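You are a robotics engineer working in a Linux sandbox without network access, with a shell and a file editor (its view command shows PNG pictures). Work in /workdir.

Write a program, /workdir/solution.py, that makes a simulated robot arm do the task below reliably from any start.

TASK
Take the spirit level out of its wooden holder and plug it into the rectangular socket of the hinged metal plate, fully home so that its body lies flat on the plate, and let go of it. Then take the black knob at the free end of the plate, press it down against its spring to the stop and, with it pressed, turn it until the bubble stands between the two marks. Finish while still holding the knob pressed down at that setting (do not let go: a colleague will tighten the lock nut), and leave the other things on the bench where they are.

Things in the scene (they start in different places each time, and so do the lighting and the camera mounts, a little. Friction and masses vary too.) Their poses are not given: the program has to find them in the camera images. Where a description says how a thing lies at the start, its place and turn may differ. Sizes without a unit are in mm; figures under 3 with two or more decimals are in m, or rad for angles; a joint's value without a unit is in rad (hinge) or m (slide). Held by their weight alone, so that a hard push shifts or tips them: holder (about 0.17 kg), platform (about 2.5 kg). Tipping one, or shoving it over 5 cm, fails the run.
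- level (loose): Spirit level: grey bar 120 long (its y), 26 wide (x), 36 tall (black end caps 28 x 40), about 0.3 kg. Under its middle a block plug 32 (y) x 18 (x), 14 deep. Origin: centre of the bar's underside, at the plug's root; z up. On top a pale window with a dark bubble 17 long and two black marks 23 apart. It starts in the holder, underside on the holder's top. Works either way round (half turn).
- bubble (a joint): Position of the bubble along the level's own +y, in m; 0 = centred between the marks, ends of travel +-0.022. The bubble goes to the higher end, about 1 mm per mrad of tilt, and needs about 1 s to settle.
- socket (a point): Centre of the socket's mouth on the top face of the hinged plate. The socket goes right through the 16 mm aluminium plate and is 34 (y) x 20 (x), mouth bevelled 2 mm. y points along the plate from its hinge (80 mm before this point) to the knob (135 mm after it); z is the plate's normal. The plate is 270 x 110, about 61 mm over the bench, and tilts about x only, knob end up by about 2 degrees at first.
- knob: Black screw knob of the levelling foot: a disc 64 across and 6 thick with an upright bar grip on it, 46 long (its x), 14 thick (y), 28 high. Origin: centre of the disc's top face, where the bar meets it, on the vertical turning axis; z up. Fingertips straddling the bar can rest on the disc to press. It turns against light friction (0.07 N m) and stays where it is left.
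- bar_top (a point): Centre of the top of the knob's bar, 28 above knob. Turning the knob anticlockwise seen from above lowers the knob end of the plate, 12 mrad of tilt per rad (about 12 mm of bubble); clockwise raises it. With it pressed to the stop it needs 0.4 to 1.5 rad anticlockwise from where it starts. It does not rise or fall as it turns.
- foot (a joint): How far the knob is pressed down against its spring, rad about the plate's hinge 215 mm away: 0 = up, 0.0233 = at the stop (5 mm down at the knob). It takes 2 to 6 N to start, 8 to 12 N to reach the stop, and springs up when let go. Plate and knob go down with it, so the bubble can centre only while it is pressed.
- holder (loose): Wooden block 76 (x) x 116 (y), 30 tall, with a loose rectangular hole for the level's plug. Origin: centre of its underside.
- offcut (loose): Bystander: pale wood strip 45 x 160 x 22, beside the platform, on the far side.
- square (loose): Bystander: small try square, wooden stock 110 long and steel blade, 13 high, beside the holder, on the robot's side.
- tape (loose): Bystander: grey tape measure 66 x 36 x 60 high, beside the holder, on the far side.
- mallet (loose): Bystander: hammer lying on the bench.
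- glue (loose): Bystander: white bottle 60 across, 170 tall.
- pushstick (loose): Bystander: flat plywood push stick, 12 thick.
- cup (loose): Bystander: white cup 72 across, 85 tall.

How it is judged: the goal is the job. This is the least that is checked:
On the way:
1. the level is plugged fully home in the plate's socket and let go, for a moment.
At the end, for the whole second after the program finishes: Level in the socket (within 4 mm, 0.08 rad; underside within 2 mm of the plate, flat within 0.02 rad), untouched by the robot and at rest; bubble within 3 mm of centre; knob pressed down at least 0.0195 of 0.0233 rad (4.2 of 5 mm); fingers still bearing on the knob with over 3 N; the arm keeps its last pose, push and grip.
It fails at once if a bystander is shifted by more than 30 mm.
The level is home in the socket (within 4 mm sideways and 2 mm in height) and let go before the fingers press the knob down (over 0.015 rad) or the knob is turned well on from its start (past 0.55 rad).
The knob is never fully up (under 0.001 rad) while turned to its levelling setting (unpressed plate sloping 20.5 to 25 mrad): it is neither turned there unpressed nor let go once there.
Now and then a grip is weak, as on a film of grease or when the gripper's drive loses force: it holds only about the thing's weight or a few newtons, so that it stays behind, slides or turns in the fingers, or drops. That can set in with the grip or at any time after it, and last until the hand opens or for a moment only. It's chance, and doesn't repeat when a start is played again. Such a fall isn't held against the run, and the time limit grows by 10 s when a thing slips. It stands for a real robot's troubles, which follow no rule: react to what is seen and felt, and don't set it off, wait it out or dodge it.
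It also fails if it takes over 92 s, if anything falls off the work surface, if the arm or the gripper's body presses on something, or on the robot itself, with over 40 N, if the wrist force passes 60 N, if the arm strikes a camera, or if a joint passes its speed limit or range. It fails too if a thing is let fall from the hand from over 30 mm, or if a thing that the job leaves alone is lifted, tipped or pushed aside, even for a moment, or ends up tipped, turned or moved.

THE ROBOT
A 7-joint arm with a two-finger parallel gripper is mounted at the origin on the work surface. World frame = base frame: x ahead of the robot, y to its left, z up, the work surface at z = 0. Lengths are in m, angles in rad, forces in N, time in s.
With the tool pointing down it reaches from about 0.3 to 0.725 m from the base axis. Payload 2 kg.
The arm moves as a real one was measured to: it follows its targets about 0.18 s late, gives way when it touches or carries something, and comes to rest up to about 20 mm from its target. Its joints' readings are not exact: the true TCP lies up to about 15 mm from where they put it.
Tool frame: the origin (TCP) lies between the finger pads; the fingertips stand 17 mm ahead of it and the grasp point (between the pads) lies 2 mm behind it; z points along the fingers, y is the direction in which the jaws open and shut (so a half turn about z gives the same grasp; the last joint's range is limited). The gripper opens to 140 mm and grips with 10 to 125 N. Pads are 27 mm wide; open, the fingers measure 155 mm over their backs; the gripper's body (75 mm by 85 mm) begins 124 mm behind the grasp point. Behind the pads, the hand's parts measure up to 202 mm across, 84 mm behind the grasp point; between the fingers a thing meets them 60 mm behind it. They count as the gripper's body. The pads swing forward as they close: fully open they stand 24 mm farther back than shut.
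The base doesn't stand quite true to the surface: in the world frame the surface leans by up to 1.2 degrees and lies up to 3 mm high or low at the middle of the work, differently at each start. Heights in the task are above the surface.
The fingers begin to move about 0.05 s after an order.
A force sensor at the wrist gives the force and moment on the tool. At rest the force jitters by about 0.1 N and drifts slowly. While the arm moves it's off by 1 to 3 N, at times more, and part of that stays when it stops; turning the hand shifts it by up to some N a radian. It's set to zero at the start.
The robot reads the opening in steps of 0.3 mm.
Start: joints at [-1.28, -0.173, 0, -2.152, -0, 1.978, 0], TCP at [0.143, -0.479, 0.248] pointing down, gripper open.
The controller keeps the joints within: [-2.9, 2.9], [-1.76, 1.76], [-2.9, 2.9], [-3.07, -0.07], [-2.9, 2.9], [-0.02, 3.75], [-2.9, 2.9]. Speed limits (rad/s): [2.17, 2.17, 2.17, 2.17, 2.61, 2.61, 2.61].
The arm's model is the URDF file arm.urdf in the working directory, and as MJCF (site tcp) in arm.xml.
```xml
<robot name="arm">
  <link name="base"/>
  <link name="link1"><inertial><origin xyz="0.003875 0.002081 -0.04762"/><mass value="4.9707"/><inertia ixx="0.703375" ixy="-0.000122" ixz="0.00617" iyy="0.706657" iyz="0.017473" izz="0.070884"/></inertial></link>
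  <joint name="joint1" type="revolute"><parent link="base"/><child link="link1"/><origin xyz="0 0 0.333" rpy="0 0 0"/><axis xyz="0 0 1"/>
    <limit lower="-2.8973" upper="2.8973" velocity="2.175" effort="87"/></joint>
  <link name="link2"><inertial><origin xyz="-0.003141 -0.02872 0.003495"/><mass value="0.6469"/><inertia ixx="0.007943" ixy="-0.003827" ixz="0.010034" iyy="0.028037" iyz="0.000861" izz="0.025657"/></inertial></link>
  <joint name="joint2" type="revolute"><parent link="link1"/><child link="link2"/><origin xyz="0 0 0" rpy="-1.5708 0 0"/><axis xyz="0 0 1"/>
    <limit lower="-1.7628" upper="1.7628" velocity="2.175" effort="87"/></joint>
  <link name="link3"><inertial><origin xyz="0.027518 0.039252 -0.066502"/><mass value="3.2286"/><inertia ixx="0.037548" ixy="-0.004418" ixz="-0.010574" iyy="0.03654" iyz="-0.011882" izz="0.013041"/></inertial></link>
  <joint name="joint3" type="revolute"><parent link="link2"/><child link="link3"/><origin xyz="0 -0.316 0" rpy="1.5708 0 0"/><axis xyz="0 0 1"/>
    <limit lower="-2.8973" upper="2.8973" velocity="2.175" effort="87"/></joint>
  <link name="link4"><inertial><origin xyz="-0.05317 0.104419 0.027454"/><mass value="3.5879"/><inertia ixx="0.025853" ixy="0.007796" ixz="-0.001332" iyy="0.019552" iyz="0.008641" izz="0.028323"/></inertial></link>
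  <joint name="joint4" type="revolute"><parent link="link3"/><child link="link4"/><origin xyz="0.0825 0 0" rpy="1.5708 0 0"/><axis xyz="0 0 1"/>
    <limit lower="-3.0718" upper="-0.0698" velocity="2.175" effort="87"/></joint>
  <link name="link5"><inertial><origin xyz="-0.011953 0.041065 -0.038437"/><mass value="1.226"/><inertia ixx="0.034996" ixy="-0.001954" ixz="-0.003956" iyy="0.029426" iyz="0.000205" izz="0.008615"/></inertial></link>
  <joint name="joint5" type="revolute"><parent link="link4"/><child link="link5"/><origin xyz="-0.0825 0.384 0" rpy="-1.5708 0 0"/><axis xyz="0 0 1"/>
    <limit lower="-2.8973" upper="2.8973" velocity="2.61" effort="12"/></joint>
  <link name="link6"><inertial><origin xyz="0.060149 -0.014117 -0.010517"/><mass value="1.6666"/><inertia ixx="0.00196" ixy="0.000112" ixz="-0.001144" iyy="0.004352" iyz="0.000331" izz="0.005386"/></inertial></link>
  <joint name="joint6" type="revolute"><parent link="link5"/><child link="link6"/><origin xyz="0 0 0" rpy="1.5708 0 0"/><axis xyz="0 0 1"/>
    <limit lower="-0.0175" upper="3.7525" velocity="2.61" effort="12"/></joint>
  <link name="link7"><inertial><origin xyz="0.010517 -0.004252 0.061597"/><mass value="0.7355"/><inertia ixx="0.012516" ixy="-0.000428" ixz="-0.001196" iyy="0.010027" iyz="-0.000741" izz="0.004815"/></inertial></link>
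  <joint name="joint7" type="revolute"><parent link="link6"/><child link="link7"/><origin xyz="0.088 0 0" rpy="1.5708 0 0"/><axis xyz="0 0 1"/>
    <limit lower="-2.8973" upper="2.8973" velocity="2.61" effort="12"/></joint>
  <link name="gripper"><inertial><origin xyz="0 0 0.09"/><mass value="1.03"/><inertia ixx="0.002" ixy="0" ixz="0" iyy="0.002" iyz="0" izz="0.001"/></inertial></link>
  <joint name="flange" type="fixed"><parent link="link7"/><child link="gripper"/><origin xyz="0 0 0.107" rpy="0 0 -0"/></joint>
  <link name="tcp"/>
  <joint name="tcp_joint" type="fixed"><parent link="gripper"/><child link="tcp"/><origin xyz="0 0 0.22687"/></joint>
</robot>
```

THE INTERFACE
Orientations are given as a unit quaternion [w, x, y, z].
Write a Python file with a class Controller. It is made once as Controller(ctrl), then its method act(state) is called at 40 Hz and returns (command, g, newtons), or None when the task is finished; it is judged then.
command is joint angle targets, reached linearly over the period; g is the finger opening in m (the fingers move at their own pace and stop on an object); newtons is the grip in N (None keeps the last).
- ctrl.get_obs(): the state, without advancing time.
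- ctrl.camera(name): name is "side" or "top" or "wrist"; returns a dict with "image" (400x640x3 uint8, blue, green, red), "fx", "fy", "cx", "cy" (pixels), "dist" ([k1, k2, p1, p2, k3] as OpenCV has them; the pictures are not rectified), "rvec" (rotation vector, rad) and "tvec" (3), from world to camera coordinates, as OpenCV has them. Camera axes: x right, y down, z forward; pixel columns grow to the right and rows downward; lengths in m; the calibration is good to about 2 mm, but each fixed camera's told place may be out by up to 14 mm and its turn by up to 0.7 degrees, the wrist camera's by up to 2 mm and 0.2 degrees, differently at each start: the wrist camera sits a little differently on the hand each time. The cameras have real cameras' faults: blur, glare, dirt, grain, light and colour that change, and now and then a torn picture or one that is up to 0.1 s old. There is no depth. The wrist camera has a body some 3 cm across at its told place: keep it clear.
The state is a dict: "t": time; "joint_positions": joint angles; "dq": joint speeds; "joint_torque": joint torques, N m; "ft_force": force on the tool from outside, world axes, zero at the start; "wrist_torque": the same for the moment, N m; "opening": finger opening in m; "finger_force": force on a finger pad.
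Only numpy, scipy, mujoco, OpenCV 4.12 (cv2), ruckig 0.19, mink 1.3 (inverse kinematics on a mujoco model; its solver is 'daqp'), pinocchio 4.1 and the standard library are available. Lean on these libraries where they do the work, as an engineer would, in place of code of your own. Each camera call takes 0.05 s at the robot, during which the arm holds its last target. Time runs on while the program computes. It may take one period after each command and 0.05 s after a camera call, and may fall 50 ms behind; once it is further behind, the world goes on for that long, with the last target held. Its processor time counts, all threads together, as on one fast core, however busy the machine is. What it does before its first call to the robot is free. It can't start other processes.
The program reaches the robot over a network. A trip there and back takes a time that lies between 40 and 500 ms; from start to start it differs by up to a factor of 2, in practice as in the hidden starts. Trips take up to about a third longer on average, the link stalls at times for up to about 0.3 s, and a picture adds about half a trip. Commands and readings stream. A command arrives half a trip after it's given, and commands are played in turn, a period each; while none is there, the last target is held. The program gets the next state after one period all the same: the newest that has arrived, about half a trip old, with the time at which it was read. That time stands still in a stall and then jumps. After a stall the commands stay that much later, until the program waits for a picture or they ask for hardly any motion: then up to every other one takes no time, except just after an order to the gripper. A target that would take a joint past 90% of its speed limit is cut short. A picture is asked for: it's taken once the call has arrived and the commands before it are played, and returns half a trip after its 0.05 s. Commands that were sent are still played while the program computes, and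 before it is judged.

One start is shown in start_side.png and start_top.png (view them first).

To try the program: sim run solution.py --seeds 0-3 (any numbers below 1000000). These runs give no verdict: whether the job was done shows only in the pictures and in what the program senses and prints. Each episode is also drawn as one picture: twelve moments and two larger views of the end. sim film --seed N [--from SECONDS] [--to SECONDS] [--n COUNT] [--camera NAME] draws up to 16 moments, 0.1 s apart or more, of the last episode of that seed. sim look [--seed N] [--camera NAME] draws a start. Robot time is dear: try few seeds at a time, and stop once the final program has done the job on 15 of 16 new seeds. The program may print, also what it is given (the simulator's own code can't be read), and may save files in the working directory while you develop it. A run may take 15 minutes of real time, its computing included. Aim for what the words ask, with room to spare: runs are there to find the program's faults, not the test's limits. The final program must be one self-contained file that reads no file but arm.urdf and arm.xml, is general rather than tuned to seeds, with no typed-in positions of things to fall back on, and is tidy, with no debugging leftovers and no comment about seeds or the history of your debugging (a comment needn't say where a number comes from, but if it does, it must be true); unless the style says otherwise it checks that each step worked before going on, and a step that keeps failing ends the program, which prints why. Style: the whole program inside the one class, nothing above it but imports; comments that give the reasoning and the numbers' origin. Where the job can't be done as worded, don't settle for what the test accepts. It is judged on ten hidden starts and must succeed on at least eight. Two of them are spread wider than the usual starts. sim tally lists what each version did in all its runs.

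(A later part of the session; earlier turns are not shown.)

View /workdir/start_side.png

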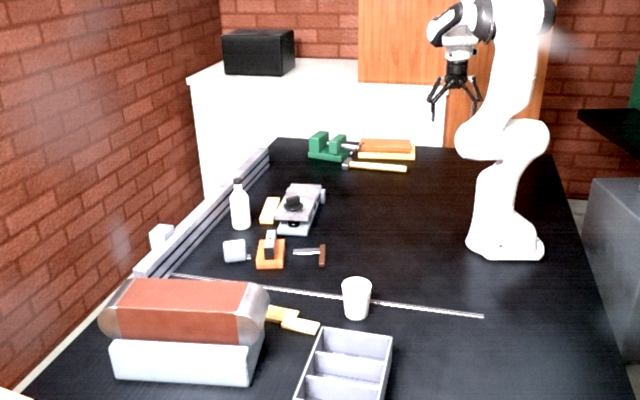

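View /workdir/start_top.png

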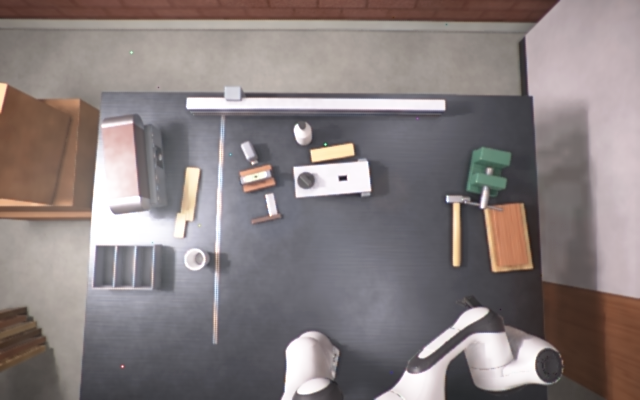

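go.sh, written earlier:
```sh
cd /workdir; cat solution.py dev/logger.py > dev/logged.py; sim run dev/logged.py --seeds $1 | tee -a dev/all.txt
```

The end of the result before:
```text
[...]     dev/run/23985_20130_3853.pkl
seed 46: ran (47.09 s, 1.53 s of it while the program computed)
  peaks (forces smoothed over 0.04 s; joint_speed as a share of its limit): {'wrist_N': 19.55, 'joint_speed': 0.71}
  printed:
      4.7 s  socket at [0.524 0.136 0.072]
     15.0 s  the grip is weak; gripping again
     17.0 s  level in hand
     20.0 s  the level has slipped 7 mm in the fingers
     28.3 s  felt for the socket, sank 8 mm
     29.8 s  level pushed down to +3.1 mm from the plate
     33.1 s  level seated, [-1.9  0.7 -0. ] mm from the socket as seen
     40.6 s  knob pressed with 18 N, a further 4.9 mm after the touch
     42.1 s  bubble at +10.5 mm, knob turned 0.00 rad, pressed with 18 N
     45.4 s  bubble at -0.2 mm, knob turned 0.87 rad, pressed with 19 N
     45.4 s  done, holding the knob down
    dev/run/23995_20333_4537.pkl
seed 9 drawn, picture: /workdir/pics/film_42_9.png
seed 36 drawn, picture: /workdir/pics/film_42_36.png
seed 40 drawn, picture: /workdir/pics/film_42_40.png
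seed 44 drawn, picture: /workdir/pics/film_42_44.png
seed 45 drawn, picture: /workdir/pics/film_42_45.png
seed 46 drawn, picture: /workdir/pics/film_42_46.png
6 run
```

```bash
cd /workdir && cat -n solution.py | sed -n 1,480p
```

```bash
cd /workdir && cat -n solution.py | sed -n 480,1000p
```

```bash
cd /workdir && ls dev dev/run pics | head -100; cat dev/logger.py dev/drop.py dev/go.sh dev/view.py dev/view2.py; sim tally
```

```text
     1	import cv2
     2	import mink
     3	import mujoco
     4	import numpy as np
     5	from ruckig import InputParameter, OutputParameter, Result, Ruckig, Synchronization
     6	from scipy.spatial.transform import Rotation
     7	
     8	
     9	class Controller:
    10	    """Plugs the spirit level into the plate, then presses the knob and turns it until the bubble is centred.
    11	
    12	    The job is a generator that yields one command per period. Poses are 4x4 matrices in the world
    13	    frame as the joint readings have it. The wrist camera's told pose follows the same readings, so
    14	    their error cancels if a thing is measured from close by, just before it is touched.
    15	    A hand goal is [x, y, z, yaw, pitch]: the TCP, the heading of the tool's x, and its lean about
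    16	    the jaw axis. Sizes of things are the task's, unless a comment says they were measured.
    17	    """
    18	
    19	    class Failure(Exception):
    20	        """The job cannot go on; the text says why."""
    21	
    22	    class Setback(Failure):
    23	        """One attempt at a step went wrong; the step may be tried again."""
    24	
    25	    DT = 0.025
    26	
    27	    # The arm acts as springs and dampers at the joints and at the flange, with dry friction in the
    28	    # joints. These values reproduce logged motion and joint torques (friction of joints 3 and 5 is a guess).
    29	    JOINT_K = np.array([40, 30, 50, 25, 35, 25, 10.0])
    30	    JOINT_D = np.array([4, 6, 5, 5, 3, 2, 1.0])
    31	    HAND_K = np.array([400, 400, 400, 15, 15, 15.0])
    32	    HAND_D = np.array([37, 37, 37, 2, 2, 2.0])
    33	    FRICTION = np.array([0.55, 1.1, 0.6, 0.95, 0.6, 0.88, 0.45])
    34	    SAG = 3.0  # N at the hand that the arm's own gravity compensation misses, from the same logs
    35	    LAG = 6  # periods from a command to the reading that shows it, from the same logs
    36	    WRIST_RANGE = 2.85  # just inside the last joint's 2.9
    37	
    38	    TIP = 0.017  # fingertips ahead of the TCP, shut
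    39	    CRUISE = 0.24  # TCP height that clears the 170 mm bottle, allowing for the readings' 15 mm
    40	    LEVEL_WEIGHT = 3.0
    41	    LEVEL_GRIP = 80.0
    42	    PLUG = 0.014
    43	    WINDOW_Z = 0.037  # the window lies just on top of the 36 mm body
    44	    GRASP_Z = 0.025  # keeps the fingertips 8 mm above the level's underside, so they miss the plate
    45	    SOCKET_SEEN = (-0.0004, 0.0009)  # mean place of a plugged-in level in the hand, as the wrist camera measured it
    46	    PLATE_Z = 0.061
    47	    PLATE_TILT = 0.035
    48	    KNOB_Y = 0.135
    49	    DISC_Z = 0.018  # disc top above the plate, measured by touch
    50	    BAR = 0.028
    51	    KNOB_GRIP = 40.0
    52	    PRESS = 19.0  # the stop takes up to 12 N; joint friction can take 3 N or so off the push
    53	    BUBBLE_PER_RAD = 0.012
    54	    # Gripped in the middle, the bar would put the bubble at the very edge of the wrist picture.
    55	    # Gripped this far towards the camera, the bubble is in view and the fingertips are still on the disc.
    56	    BAR_OFFSET = 0.011
    57	
    58	    # Kinds of model edge, by what lies on their left: brighter, darker, redder, yellower, just
    59	    # different; or a thin dark line.
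    60	    BRIGHT, DARK, WOOD, PALE, ANY, LINE = range(6)
    61	
    62	    def __init__(self, ctrl):
    63	        cv2.setNumThreads(1)
    64	        self.ctrl = ctrl
    65	        self.model = mujoco.MjModel.from_xml_path("arm.xml")
    66	        self.data = mujoco.MjData(self.model)
    67	        self.config = mink.Configuration(self.model)
    68	        self.reach = mink.FrameTask("tcp", "site", 1.0, 0.3, lm_damping=1e-3)
    69	        self.elbow_up = mink.PostureTask(self.model, [0, 0, 0.01, 0, 0, 0, 0])
    70	        self.elbow_up.set_target(np.zeros(7))
    71	        self.planner = Ruckig(5, self.DT)
    72	        self.plan, self.step = InputParameter(5), OutputParameter(5)
    73	        self.plan.synchronization = Synchronization.Phase
    74	        self.integral = np.zeros(7)
    75	        self.feedback = "all"  # position errors that are corrected: "all", "sideways" or "none"
    76	        self.push = 0.0  # N, downwards
    77	        self.shiver = 0  # periods for which the joints have been dithered; 0 is off
    78	        self.sway = np.zeros(3)  # added to the path while feeling for the socket
    79	        self.grip = (0.14, 40.0)
    80	        self.held = None  # the level's pose in the tool frame, while it is in the hand
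    81	        self.forces = []
    82	        self.build_models()
    83	        self.job = self.run()
    84	
    85	    def act(self, state):
    86	        self.state = state
    87	        self.tool = self.tool_pose(state["joint_positions"])
    88	        self.forces = self.forces[-7:] + [np.array(state["ft_force"])]
    89	        return next(self.job, None)
    90	
    91	    def say(self, text):
    92	        print(f"{self.state['t']:5.1f} s  {text}")
    93	
    94	    # ------------------------------------------------------------------ the job
    95	
    96	    def run(self):
    97	        self.begin()
    98	        try:
    99	            yield from self.survey()
   100	            yield from self.find_plate()
   101	            yield from self.mount_level()
   102	            yield from self.take_knob()
   103	            yield from self.centre_bubble()
   104	        except self.Failure as why:
   105	            self.say(f"stopped: {why}")
   106	
   107	    def survey(self):
   108	        """Finds plate and holder in the top picture, to about 25 mm, anywhere in front of the arm."""
   109	        for _ in range(4):
   110	            cam = self.look("top")
   111	            plate, plate_score = self.search(cam, self.pose([0.53, 0, self.PLATE_Z]), (0.33, 0.56), 0.005,
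   112	                                             np.arange(-np.pi, np.pi, 0.12), 0.17, self.paint_plate)
   113	            holder, holder_score = self.search(cam, self.pose([0.53, 0, 0.04]), (0.33, 0.56), 0.005,
   114	                                               np.arange(-np.pi / 2, np.pi / 2, 0.12), 0.1, self.paint_holder)
   115	            if min(plate_score, holder_score) > 0.5:
   116	                break
   117	            yield from self.wait(0.3)
   118	        else:
   119	            raise self.Failure("the top camera does not show the plate and the holder")
   120	        self.plate, self.holder = plate @ self.pose([0, -0.04, 0]), holder @ self.pose([0, 0, -0.01])
   121	        # The arm is at rest now, so the camera's told pose and the joints agree and give its mount.
   122	        view = self.view_of(self.ctrl.camera("wrist"))
   123	        self.mount = view @ self.tool_pose(self.ctrl.get_obs()["joint_positions"])
   124	
   125	    def find_plate(self):
   126	        """Measures the plate with the wrist camera while nothing hides it."""
   127	        for shift in (0.04, 0.02, 0.055, 0.0):  # another viewpoint moves any glare
   128	            spot = self.apply(self.plate, [[0, shift, 0]])[0]
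   129	            yield from self.move(self.lookout(spot, self.along_plate()), rest=0.4)
   130	            cam = self.look()
   131	            centre, _ = self.search(cam, self.plate @ self.pose([0, 0.04, 0.008]), (0.12, 0.2), 0.003,
   132	                                    np.arange(-0.2, 0.21, 0.04), 0.17, self.paint_plate)
   133	            plate, match = self.fit([cam], centre @ self.pose([0, -0.04, 0], 0, self.PLATE_TILT), self.plate_edges,
   134	                                    [0.02, 0.02, 0.02, 0.02, 0.02, 0.1], (10, 6, 3, 2, 2))
   135	            if match > 0.7:
   136	                self.plate = plate
   137	                self.say(f"socket at {plate[:3, 3].round(3)}")
   138	                return
   139	        raise self.Failure("the wrist camera does not find the plate")
   140	
   141	    def along_plate(self):
   142	        """Hand yaw along the plate, camera over the hinge end, whose edge a held level leaves in view."""
   143	        return self.yaw_of(self.plate) + np.pi / 2
   144	
   145	    def on_bench(self, position, yaw):
   146	        """A pose that lies flat on the bench, whose lean is the plate's without its starting tilt."""
   147	        T = self.plate @ self.pose([0, 0, 0], 0, -self.PLATE_TILT) @ self.pose([0, 0, 0], yaw - self.yaw_of(self.plate))
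   148	        T[:3, 3] = position
   149	        return T
   150	
   151	    # ------------------------------------------------------------------ the level
   152	
   153	    def mount_level(self):
   154	        """Gets the level into the socket, fetching it again from wherever a slip has left it."""
   155	        self.last_seen = None
   156	        for _ in range(6):
   157	            try:
   158	                if self.last_seen is None:
   159	                    yield from self.pick_from_holder()
   160	                else:
   161	                    yield from self.pick_stray()
   162	                yield from self.carry()
   163	                yield from self.plug_in()
   164	                yield from self.check_seated()
   165	                return
   166	            except self.Setback as why:
   167	                self.say(f"{why}; trying again")
   168	                yield from self.back_off()
   169	        raise self.Failure("the level could not be put in the socket")
   170	
   171	    def back_off(self):
   172	        """Sets down what is still in the hand and goes up clear of everything."""
   173	        self.sway, self.shiver = np.zeros(3), 0
   174	        if self.held is not None and self.state["opening"] < 0.012:
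   175	            self.held = None
   176	        yield from self.move([*self.tool[:3, 3], *self.ref[3:]], guard=False)
   177	        if self.held is not None:
   178	            try:
   179	                yield from self.touch_down(self.ref[2] - 0.02, 0.04)
   180	            except self.Setback:
   181	                self.held = None
   182	        yield from self.let_go(max(self.state["opening"] + 0.02, 0.056))
   183	        yield from self.move([*self.ref[:2], 0.2, *self.ref[3:]], 0.25, guard=False)
   184	
   185	    def pick_from_holder(self):
   186	        yaw = self.grasp_yaw(self.holder, self.along_plate())
   187	        yield from self.move(self.lookout(self.holder[:3, 3], yaw))
   188	        self.grip = (0.056, 40.0)  # clears the level by 15 mm a side, and the fingertips are over the holder
   189	        for height in (0.17, 0.125):
   190	            yield from self.move(self.lookout(self.holder[:3, 3], yaw, height), rest=0.4)
   191	            cam = self.look()
   192	            guess, _ = self.search(cam, self.holder @ self.pose([0, 0, 0.01]), (0.1, 0.12), 0.002,
   193	                                   np.arange(-0.2, 0.21, 0.04), 0.1, self.paint_holder)
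   194	            guess = self.on_bench(guess[:3, 3] - [0, 0, 0.01], self.yaw_of(guess))
   195	            holder, match = self.fit([cam], guess, self.holder_edges, [0.02, 0.02, 0.01, 1e-4, 1e-4, 0.1], (10, 6, 3, 2, 2))
   196	            if match > 0.45:
   197	                self.holder = holder
   198	                yaw = self.nearest(self.yaw_of(holder) + np.pi / 2, yaw)
   199	            elif height == 0.17:
   200	                raise self.Setback("the wrist camera does not find the holder")
   201	        level, _ = self.see_level([cam], self.holder, self.resting_edges, (0.001, 0.006), [0.0005, 0.003, 1e-4, 1e-4, 1e-4, 0.05])
   202	        yaw = self.nearest(self.yaw_of(level) + np.pi / 2, yaw)
   203	        yield from self.move([*level[:2, 3], self.ref[2], yaw], rest=0.1)
   204	        # Glare can put the seen height 10 mm out, so the fingertips feel for the holder's top.
   205	        yield from self.move([*level[:2, 3], level[2, 3] + self.TIP + 0.01, yaw], 0.15, rest=0.3)
   206	        yield from self.touch_down(0.04)
   207	        top = self.tool[2, 3] - self.TIP + self.swing(self.state["opening"])
   208	        eye = np.linalg.inv(cam["view"])[:3, 3]
   209	        level[:3, 3] += (level[:3, 3] - eye) * (top - level[2, 3]) / (level[2, 3] - eye[2])
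   210	        self.push, self.feedback = 0.0, "all"
   211	        yield from self.move(self.grasp_goal(level, yaw, self.GRASP_Z), 0.1, rest=0.4)
   212	        level, _ = self.see_level([self.look()], level, self.resting_edges, (0.001, 0.005), [0.0005, 0.003, 1e-4, 1e-4, 1e-4, 0.05])
   213	        yield from self.grasp(level, self.grasp_goal(level, yaw, self.GRASP_Z))
   214	        self.check_grip()
   215	
   216	    def grasp_yaw(self, thing, preferred):
   217	        """Of the two equal grasps across a thing, the one nearer the preferred yaw, if the last joint has room."""
   218	        yaw, bearing = self.nearest(self.yaw_of(thing) + np.pi / 2, preferred), self.bearing(thing)
   219	        return yaw if abs(yaw - bearing) < self.WRIST_RANGE - 0.25 else self.nearest(yaw, bearing)
   220	
   221	    def grasp_goal(self, level, yaw, height):
   222	        """The hand square to the level, with the TCP at the given height over its origin."""
   223	        yaw = self.nearest(self.yaw_of(level) + np.pi / 2, yaw)
   224	        axis = level[:3, 1] * np.sign(level[:2, 1] @ [np.cos(yaw), np.sin(yaw)])
   225	        return np.r_[self.apply(level, [[0, 0, height]])[0], yaw, -np.arcsin(axis[2])]
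   226	
   227	    def grasp(self, level, goal):
   228	        """Closes on the level and lifts it clear of what it stood in."""
   229	        self.last_seen = level[:3, 3].copy()
   230	        yield from self.move(goal, 0.08)
   231	        yield from self.settle(0.0012, 0.8)
   232	        opening, self.feedback = self.grip[0], "none"
   233	        for _ in range(3):
   234	            self.grip = (0.0, self.LEVEL_GRIP)
   235	            yield from self.wait(0.65)
   236	            if self.state["opening"] < 0.012:
   237	                raise self.Setback("the fingers closed on nothing")
   238	            if self.state["finger_force"] > self.LEVEL_GRIP / 2:
   239	                break
   240	            self.say("the grip is weak; gripping again")
   241	            self.grip = (opening, 40.0)
   242	            yield from self.wait(0.5)
   243	        self.held = np.linalg.inv(self.tool) @ level
   244	        yield from self.move(self.ref + [0, 0, 0.03, 0, 0], 0.1, rest=0.2)
   245	        self.feedback = "all"
   246	
   247	    def check_grip(self):
   248	        """Just after the lift a poor grip costs least: the level goes back down where it came from."""
   249	        # The level works either way round, so let its y be the tool's x. The pads have centred it and set it upright.
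   250	        self.held = self.held @ self.pose([0, 0, 0], np.pi * (self.held[0, 1] < 0))
   251	        self.held = self.held @ self.pose([0, 0, 0], roll=-np.arcsin(self.held[1, 2] * self.held[1, 0]))
   252	        self.held[1, 3] = 0
   253	        if self.see_held(self.look()) > 0.006 or self.state["finger_force"] < self.LEVEL_GRIP / 2:
   254	            raise self.Setback("the level slips in the fingers")
   255	        self.say("level in hand")
   256	
   257	    def see_held(self, cam):
   258	        """Updates the level's pose in the hand and returns how far it has slipped."""
   259	        before = cam["tool"] @ self.held
   260	        level, score = self.see_level([cam], before, self.level_edges, (0.003, 0.005), [0.002, 0.003, 3e-4, 0.002, 0.003, 0.02])
   261	        best = level
   262	        # One picture tells depth and tilt poorly, so they are only changed on clear evidence of a slip.
   263	        score += 0.06
   264	        for tilt in np.arange(-0.36, 0.37, 0.09):
   265	            turned = level @ self.pose([0, 0, self.GRASP_Z], 0, tilt) @ self.pose([0, 0, -self.GRASP_Z])
   266	            slid = np.array([self.pose([0, y, z]) for z in np.arange(-0.02, 0.011, 0.003) for y in np.arange(-0.016, 0.0161, 0.001)])
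   267	            guess = self.best_of([cam], turned @ slid, self.level_edges[::2])
   268	            slipped, slipped_score = self.see_level([cam], guess, self.level_edges, (0, 0), [0.002, 0.005, 0.005, 0.06, 0.003, 0.02])
   269	            if slipped_score > score:
   270	                best, score = slipped, slipped_score
   271	        self.held = np.linalg.inv(cam["tool"]) @ best
   272	        return np.linalg.norm((best - before) @ [0, 0, -self.PLUG, 1])
   273	
   274	    def hand_for(self, level):
   275	        """The hand goal that brings the held level to the given pose."""
   276	        yaw, pitch, _ = Rotation.from_matrix((level @ np.linalg.inv(self.held))[:3, :3]).as_euler("ZYX")
   277	        yaw = self.nearest(yaw, self.along_plate(), 2 * np.pi)
   278	        return np.r_[level[:3, 3] - self.hand_rotation(yaw, pitch) @ self.held[:3, 3], yaw, pitch]
   279	
   280	    def carry_to(self, goal):
   281	        """Goes over a goal just above the plate, no higher than needed, since a low fall does least harm."""
   282	        knob = self.knob_pose(0)[:2, 3]
   283	        over_knob = np.linalg.norm(np.linspace(self.ref[:2], goal[:2]) - knob, axis=1).min() < 0.115
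   284	        height = max(self.ref[2], goal[2] + (0.062 if over_knob else 0.012))
   285	        yield from self.move([*self.ref[:2], height, *self.ref[3:]], 0.25)
   286	        yield from self.move([*goal[:2], height, *goal[3:]], 0.3)
   287	        yield from self.move([*goal[:2], goal[2] + 0.012, *goal[3:]], 0.2)
   288	
   289	    def carry(self):
   290	        yield from self.carry_to(self.hand_for(self.plate @ self.pose([0, 0, self.PLUG + 0.01])))
   291	        yield from self.wait(0.3)
   292	
   293	    def plug_in(self):
   294	        """If the plug will not go in, the level is not where it is thought to be in the fingers.
   295	
   296	        It is then let go all the same, resting on the plate, to be checked and taken afresh.
   297	        """
   298	        self.shiver = 1
   299	        yield from self.line_up()
   300	        yield from self.touch_down(0.045, 0.012)
   301	        if self.plug_height() > self.PLUG / 2:
   302	            yield from self.feel_for_socket()
   303	        self.feedback = "none"
   304	        yield from self.press(10.0, 0.8)
   305	        self.say(f"level pushed down to {1000 * self.plug_height():+.1f} mm from the plate")
   306	        self.shiver = 0
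   307	        yield from self.press(2.0, 0.3)
   308	        yield from self.let_go(0.056)
   309	
   310	    def line_up(self):
   311	        """Level and plate are measured in the same picture, so only their difference has to be right."""
   312	        for i in range(5):
   313	            cam = self.look()
   314	            slip = self.see_held(cam)
   315	            if slip > 0.006:
   316	                self.say(f"the level has slipped {1000 * slip:.0f} mm in the fingers")
   317	            seen = self.see_plate(cam)
   318	            goal = self.hand_for(self.plate @ self.pose([*self.SOCKET_SEEN, self.PLUG + 0.007]))
   319	            aligned = i > 0 and seen and np.linalg.norm(goal[:2] - self.ref[:2]) < 0.0012
   320	            yield from self.move(goal, 0.06)
   321	            yield from self.settle(0.0008, 1.0)
   322	            if aligned:
   323	                return
   324	
   325	    def plug_height(self):
   326	        """Of the held level's underside over the plate: 0 at home, the plug's depth on the rim."""
   327	        return (np.linalg.inv(self.plate) @ self.tool @ self.held)[2, 3]
   328	
   329	    def feel_for_socket(self):
   330	        """Spirals out under a light push until the plug drops.
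   331	
   332	        Friction takes up the first few mm of the sway. Once the plug slides, the turns are kept
   333	        1.3 mm apart, closer than its 2 mm of play. The sway's limit is worth about 4 N: the
   334	        platform was seen to slide at 5 N.
   335	        """
   336	        self.feedback, self.push = "none", 8.0
   337	        rim = self.tool[2, 3]
   338	        lowest, centre = rim - 0.001, self.tool[:2, 3].copy()
   339	        radius, angle, travel = 0.0, 0.0, 0.0
   340	        for _ in range(round(8.0 / self.DT)):
   341	            travel = max(travel, np.linalg.norm(self.tool[:2, 3] - centre))
   342	            if self.tool[2, 3] < rim - self.PLUG / 2 or travel > 0.009 or radius > 0.013:
   343	                break
   344	            if self.tool[2, 3] < lowest - 0.0003:  # on the bevel: downhill leads to the socket
   345	                lowest, centre = self.tool[2, 3], self.tool[:2, 3].copy()
   346	                self.aim([*centre, *self.ref[2:]], 0.02)
   347	            radius += (0.005 if travel < 0.001 else 0.0013) * self.DT
   348	            angle += 2 * np.pi * self.DT
   349	            self.sway = radius * np.array([np.cos(angle), np.sin(angle), 0])
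   350	            yield self.tick()
   351	        self.say(f"felt for the socket, sank {1000 * (rim - self.tool[2, 3]):.0f} mm")
   352	        self.aim([*self.tool[:2, 3], *self.ref[2:]], 0.05)
   353	        for self.sway in np.linspace(self.sway, np.zeros(3), 5):
   354	            yield self.tick()
   355	        yield from self.wait(0.3)
   356	        yield from self.follow(self.push)
   357	
   358	    def let_go(self, opening):
   359	        self.held, self.grip, self.push = None, (min(opening, 0.14), 40.0), 0.0
   360	        yield from self.wait(0.5)
   361	        self.feedback = "all"
   362	
   363	    def check_seated(self):
   364	        """Looks from over the knob: seen aslant, a level that stands high is out of place in the picture."""
   365	        goal = self.on_bar(self.knob_pose(np.pi / 4), self.BAR + 0.05)
   366	        yield from self.move([*self.ref[:2], goal[2], *self.ref[3:]], 0.2)
   367	        self.grip = (0.07, 40.0)
   368	        yield from self.move(goal, rest=0.3)
   369	        for _ in range(3):
   370	            cam = self.look()
   371	            self.see_plate(cam)
   372	            level, score = self.see_level([cam], self.plate, self.level_edges, (0.005, 0.008), [0.002, 0.002, 0.002, 0.003, 0.003, 0.05])
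   373	            offset = (np.linalg.inv(self.plate) @ level)[:3, 3]
   374	            bubble, match = self.see_bubble(cam, level)
   375	            # Flat on the sloping plate, the bubble is at the knob end of its travel.
   376	            if score > 0.25 and np.abs(offset).max() < 0.0045 and match > 0.6 and bubble > 0.018:
   377	                self.say(f"level seated, {(1000 * offset).round(1)} mm from the socket as seen")
   378	                return
   379	            yield from self.wait(0.3)
   380	        raise self.Setback("the level is not seated")
   381	
   382	    # ------------------------------------------------------------------ a level that has slipped
   383	
   384	    def pick_stray(self):
   385	        level, on_side = yield from self.find_level()
   386	        if on_side:
   387	            level = yield from self.lay_on_plate(level)
   388	            level = yield from self.stand_up(level)
   389	        goal = self.grasp_goal(level, self.grasp_yaw(level, self.along_plate()), self.GRASP_Z)
   390	        self.grip = (0.056, 40.0)
   391	        yield from self.move([*goal[:2], self.ref[2], goal[3]], spin=1.6)
   392	        yield from self.move(np.r_[self.apply(level, [[0, 0, 0.07]])[0], goal[3:]], 0.2, rest=0.2)
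   393	        yield from self.grasp(level, goal)
   394	        self.check_grip()
   395	
   396	    def find_level(self):
   397	        """Returns the level's pose and whether it lies on its side (then z is up and x towards the window)."""
   398	        self.grip = (0.14, 40.0)
   399	        for shift in ((0, 0), (-0.06, 0), (0, 0.08), (0, -0.08)):
   400	            yield from self.move(self.lookout(self.last_seen[:2] + shift, self.ref[3]), rest=0.35)
   401	            level, on_side, score = self.spot_level(self.look(), self.last_seen)
   402	            if score < 0.35:
   403	                continue
   404	            # One picture confuses height and tilt; two from either side, 110 mm apart, tell them.
   405	            yaw = self.grasp_yaw(level, self.bearing(self.plate) if on_side else self.along_plate())
   406	            cams = []
   407	            for side in (-0.055, 0.055):
   408	                spot = self.apply(self.pose(level[:3, 3], yaw), [[0.05, side, 0]])[0]
   409	                yield from self.move(self.lookout(spot, yaw, 0.21), spin=1.6, rest=0.3)
   410	                cams.append(self.look())
   411	            flat = self.on_bench(level[:3, 3], self.yaw_of(level))
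   412	            guesses = [flat @ self.pose([0, 0, z], 0, tilt) for z in (-0.016, -0.008, 0, 0.008, 0.016) for tilt in (-0.24, 0, 0.24)]
   413	            level, score = max((self.see_stray(cams, guess, on_side) for guess in guesses), key=lambda found: found[1])
   414	            if score > 0.4:
   415	                self.say(f"level found {'on its side' if on_side else 'upright'} at {level[:3, 3].round(3)}")
   416	                self.last_seen = level[:3, 3].copy()
   417	                return level, on_side
   418	        raise self.Failure("the level is not to be seen upright or flat on its side near where it fell")
   419	
   420	    def lay_on_plate(self, level):
   421	        """Takes the lying level to the plate, the one place where there is known to be room to turn it.
   422	
   423	        It is laid pointing at the arm's base, so that the hand can lean across it without reaching further out.
   424	        """
   425	        middle = level @ self.pose([0.0115, 0, 0])  # halfway between the window and the plug's end
   426	        goal = self.grasp_goal(middle, self.ref[3], 0.01)  # fingertips 7 mm above what it lies on
   427	        self.grip = (0.08, 40.0)
   428	        yield from self.move([*goal[:2], self.ref[2], goal[3]])
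   429	        yield from self.move([*goal[:2], goal[2] + 0.04, *goal[3:]], 0.2, rest=0.1)
   430	        yield from self.grasp(middle, goal)
   431	        spot = self.plate @ self.pose([0, -0.035, 0.025])
   432	        yield from self.carry_to(np.r_[spot[:3, 3], self.bearing(spot), 0])
   433	        yield from self.touch_down(0.04, 0.03)
   434	        # The pads have centred it and laid it square.
   435	        window_side = np.sign(self.held[1, 0])
   436	        centre = (self.tool @ [self.held[0, 3], 0, 0.01, 1])[:3]
   437	        yield from self.let_go(0.08)
   438	        yield from self.move(self.ref + [0, 0, 0.045, 0, 0], 0.2)
   439	        return self.pose(centre, self.ref[3] - window_side * np.pi / 2) @ self.pose([-0.0115, 0, 0])
   440	
   441	    def stand_up(self, level):
   442	        """Grips the end caps with the hand leaning to the window's side, and leans it a quarter turn the other way."""
   443	        yaw = self.nearest(self.yaw_of(level), self.along_plate())
   444	        pitch = np.pi / 4 * np.sign(np.cos(yaw - self.yaw_of(level)))
   445	        centre = self.apply(level, [[0.018, 0, 0.005]])[0]
   446	        tcp = centre + 0.01 * self.hand_rotation(yaw, pitch)[:, 2]  # the pads reach 10 mm past the caps' middle
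   447	        self.grip = (0.14, 40.0)
   448	        yield from self.move([*tcp[:2], tcp[2] + 0.06, yaw, pitch], spin=1.4, rest=0.3)
   449	        yield from self.grasp(level, np.r_[tcp, yaw, pitch])
   450	        # The plug is stood clear of the socket, after which the caps' middle is 14 + 18 mm over the plate.
   451	        spot = self.apply(self.plate, [[0, -0.047, self.PLUG]])[0]
   452	        yield from self.move([*(spot + [0, 0, 0.018 + 0.015] + 0.01 * self.hand_rotation(yaw, -pitch)[:, 2]), yaw, -pitch], rest=0.4)
   453	        yield from self.touch_down(0.05, 0.03)
   454	        yield from self.let_go(0.14)
   455	        yield from self.move(self.ref + [0, 0, 0.06, 0, 0], 0.2)
   456	        self.last_seen = spot
   457	        yield from self.move([*spot[:2], spot[2] + 0.09, self.nearest(yaw + np.pi / 2, self.bearing(level))], spin=1.4, rest=0.4)
   458	        guess = self.plate @ self.pose([0, -0.047, self.PLUG], yaw - self.yaw_of(self.plate))
   459	        level, score = self.see_level([self.look()], guess, self.level_edges, (0.015, 0.015), [0.005, 0.005, 0.001, 0.003, 0.003, 0.1])
   460	        if score < 0.5:
   461	            raise self.Setback("the level has not stayed standing")
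   462	        self.say("level stood up on the plate")
   463	        return level
   464	
   465	    # ------------------------------------------------------------------ the knob
   466	
   467	    def knob_pose(self, angle):
   468	        centre = self.apply(self.plate, [[0, self.KNOB_Y, self.DISC_Z]])[0]
   469	        return self.pose(centre, self.yaw_of(self.plate) + angle)
   470	
   471	    def on_bar(self, knob, height, turn=0.0):
   472	        """The hand along the bar, fingertips at the given height over the disc, camera towards the level."""
   473	        yaw = self.nearest(self.yaw_of(knob), self.yaw_of(self.plate) + 1.0, 2 * np.pi) + turn
   474	        place = knob[:2, 3] - self.BAR_OFFSET * np.array([np.cos(yaw), np.sin(yaw)])
   475	        return np.r_[place, knob[2, 3] + self.TIP + height, yaw]
   476	
   477	    def take_knob(self):
   478	        """Straddles the bar and presses with the fingertips on the disc, so the push does not hang on the grip."""
   479	        angles = np.arange(-0.6, np.pi - 0.6, 0.03)
   480	        for _ in range(3):
```

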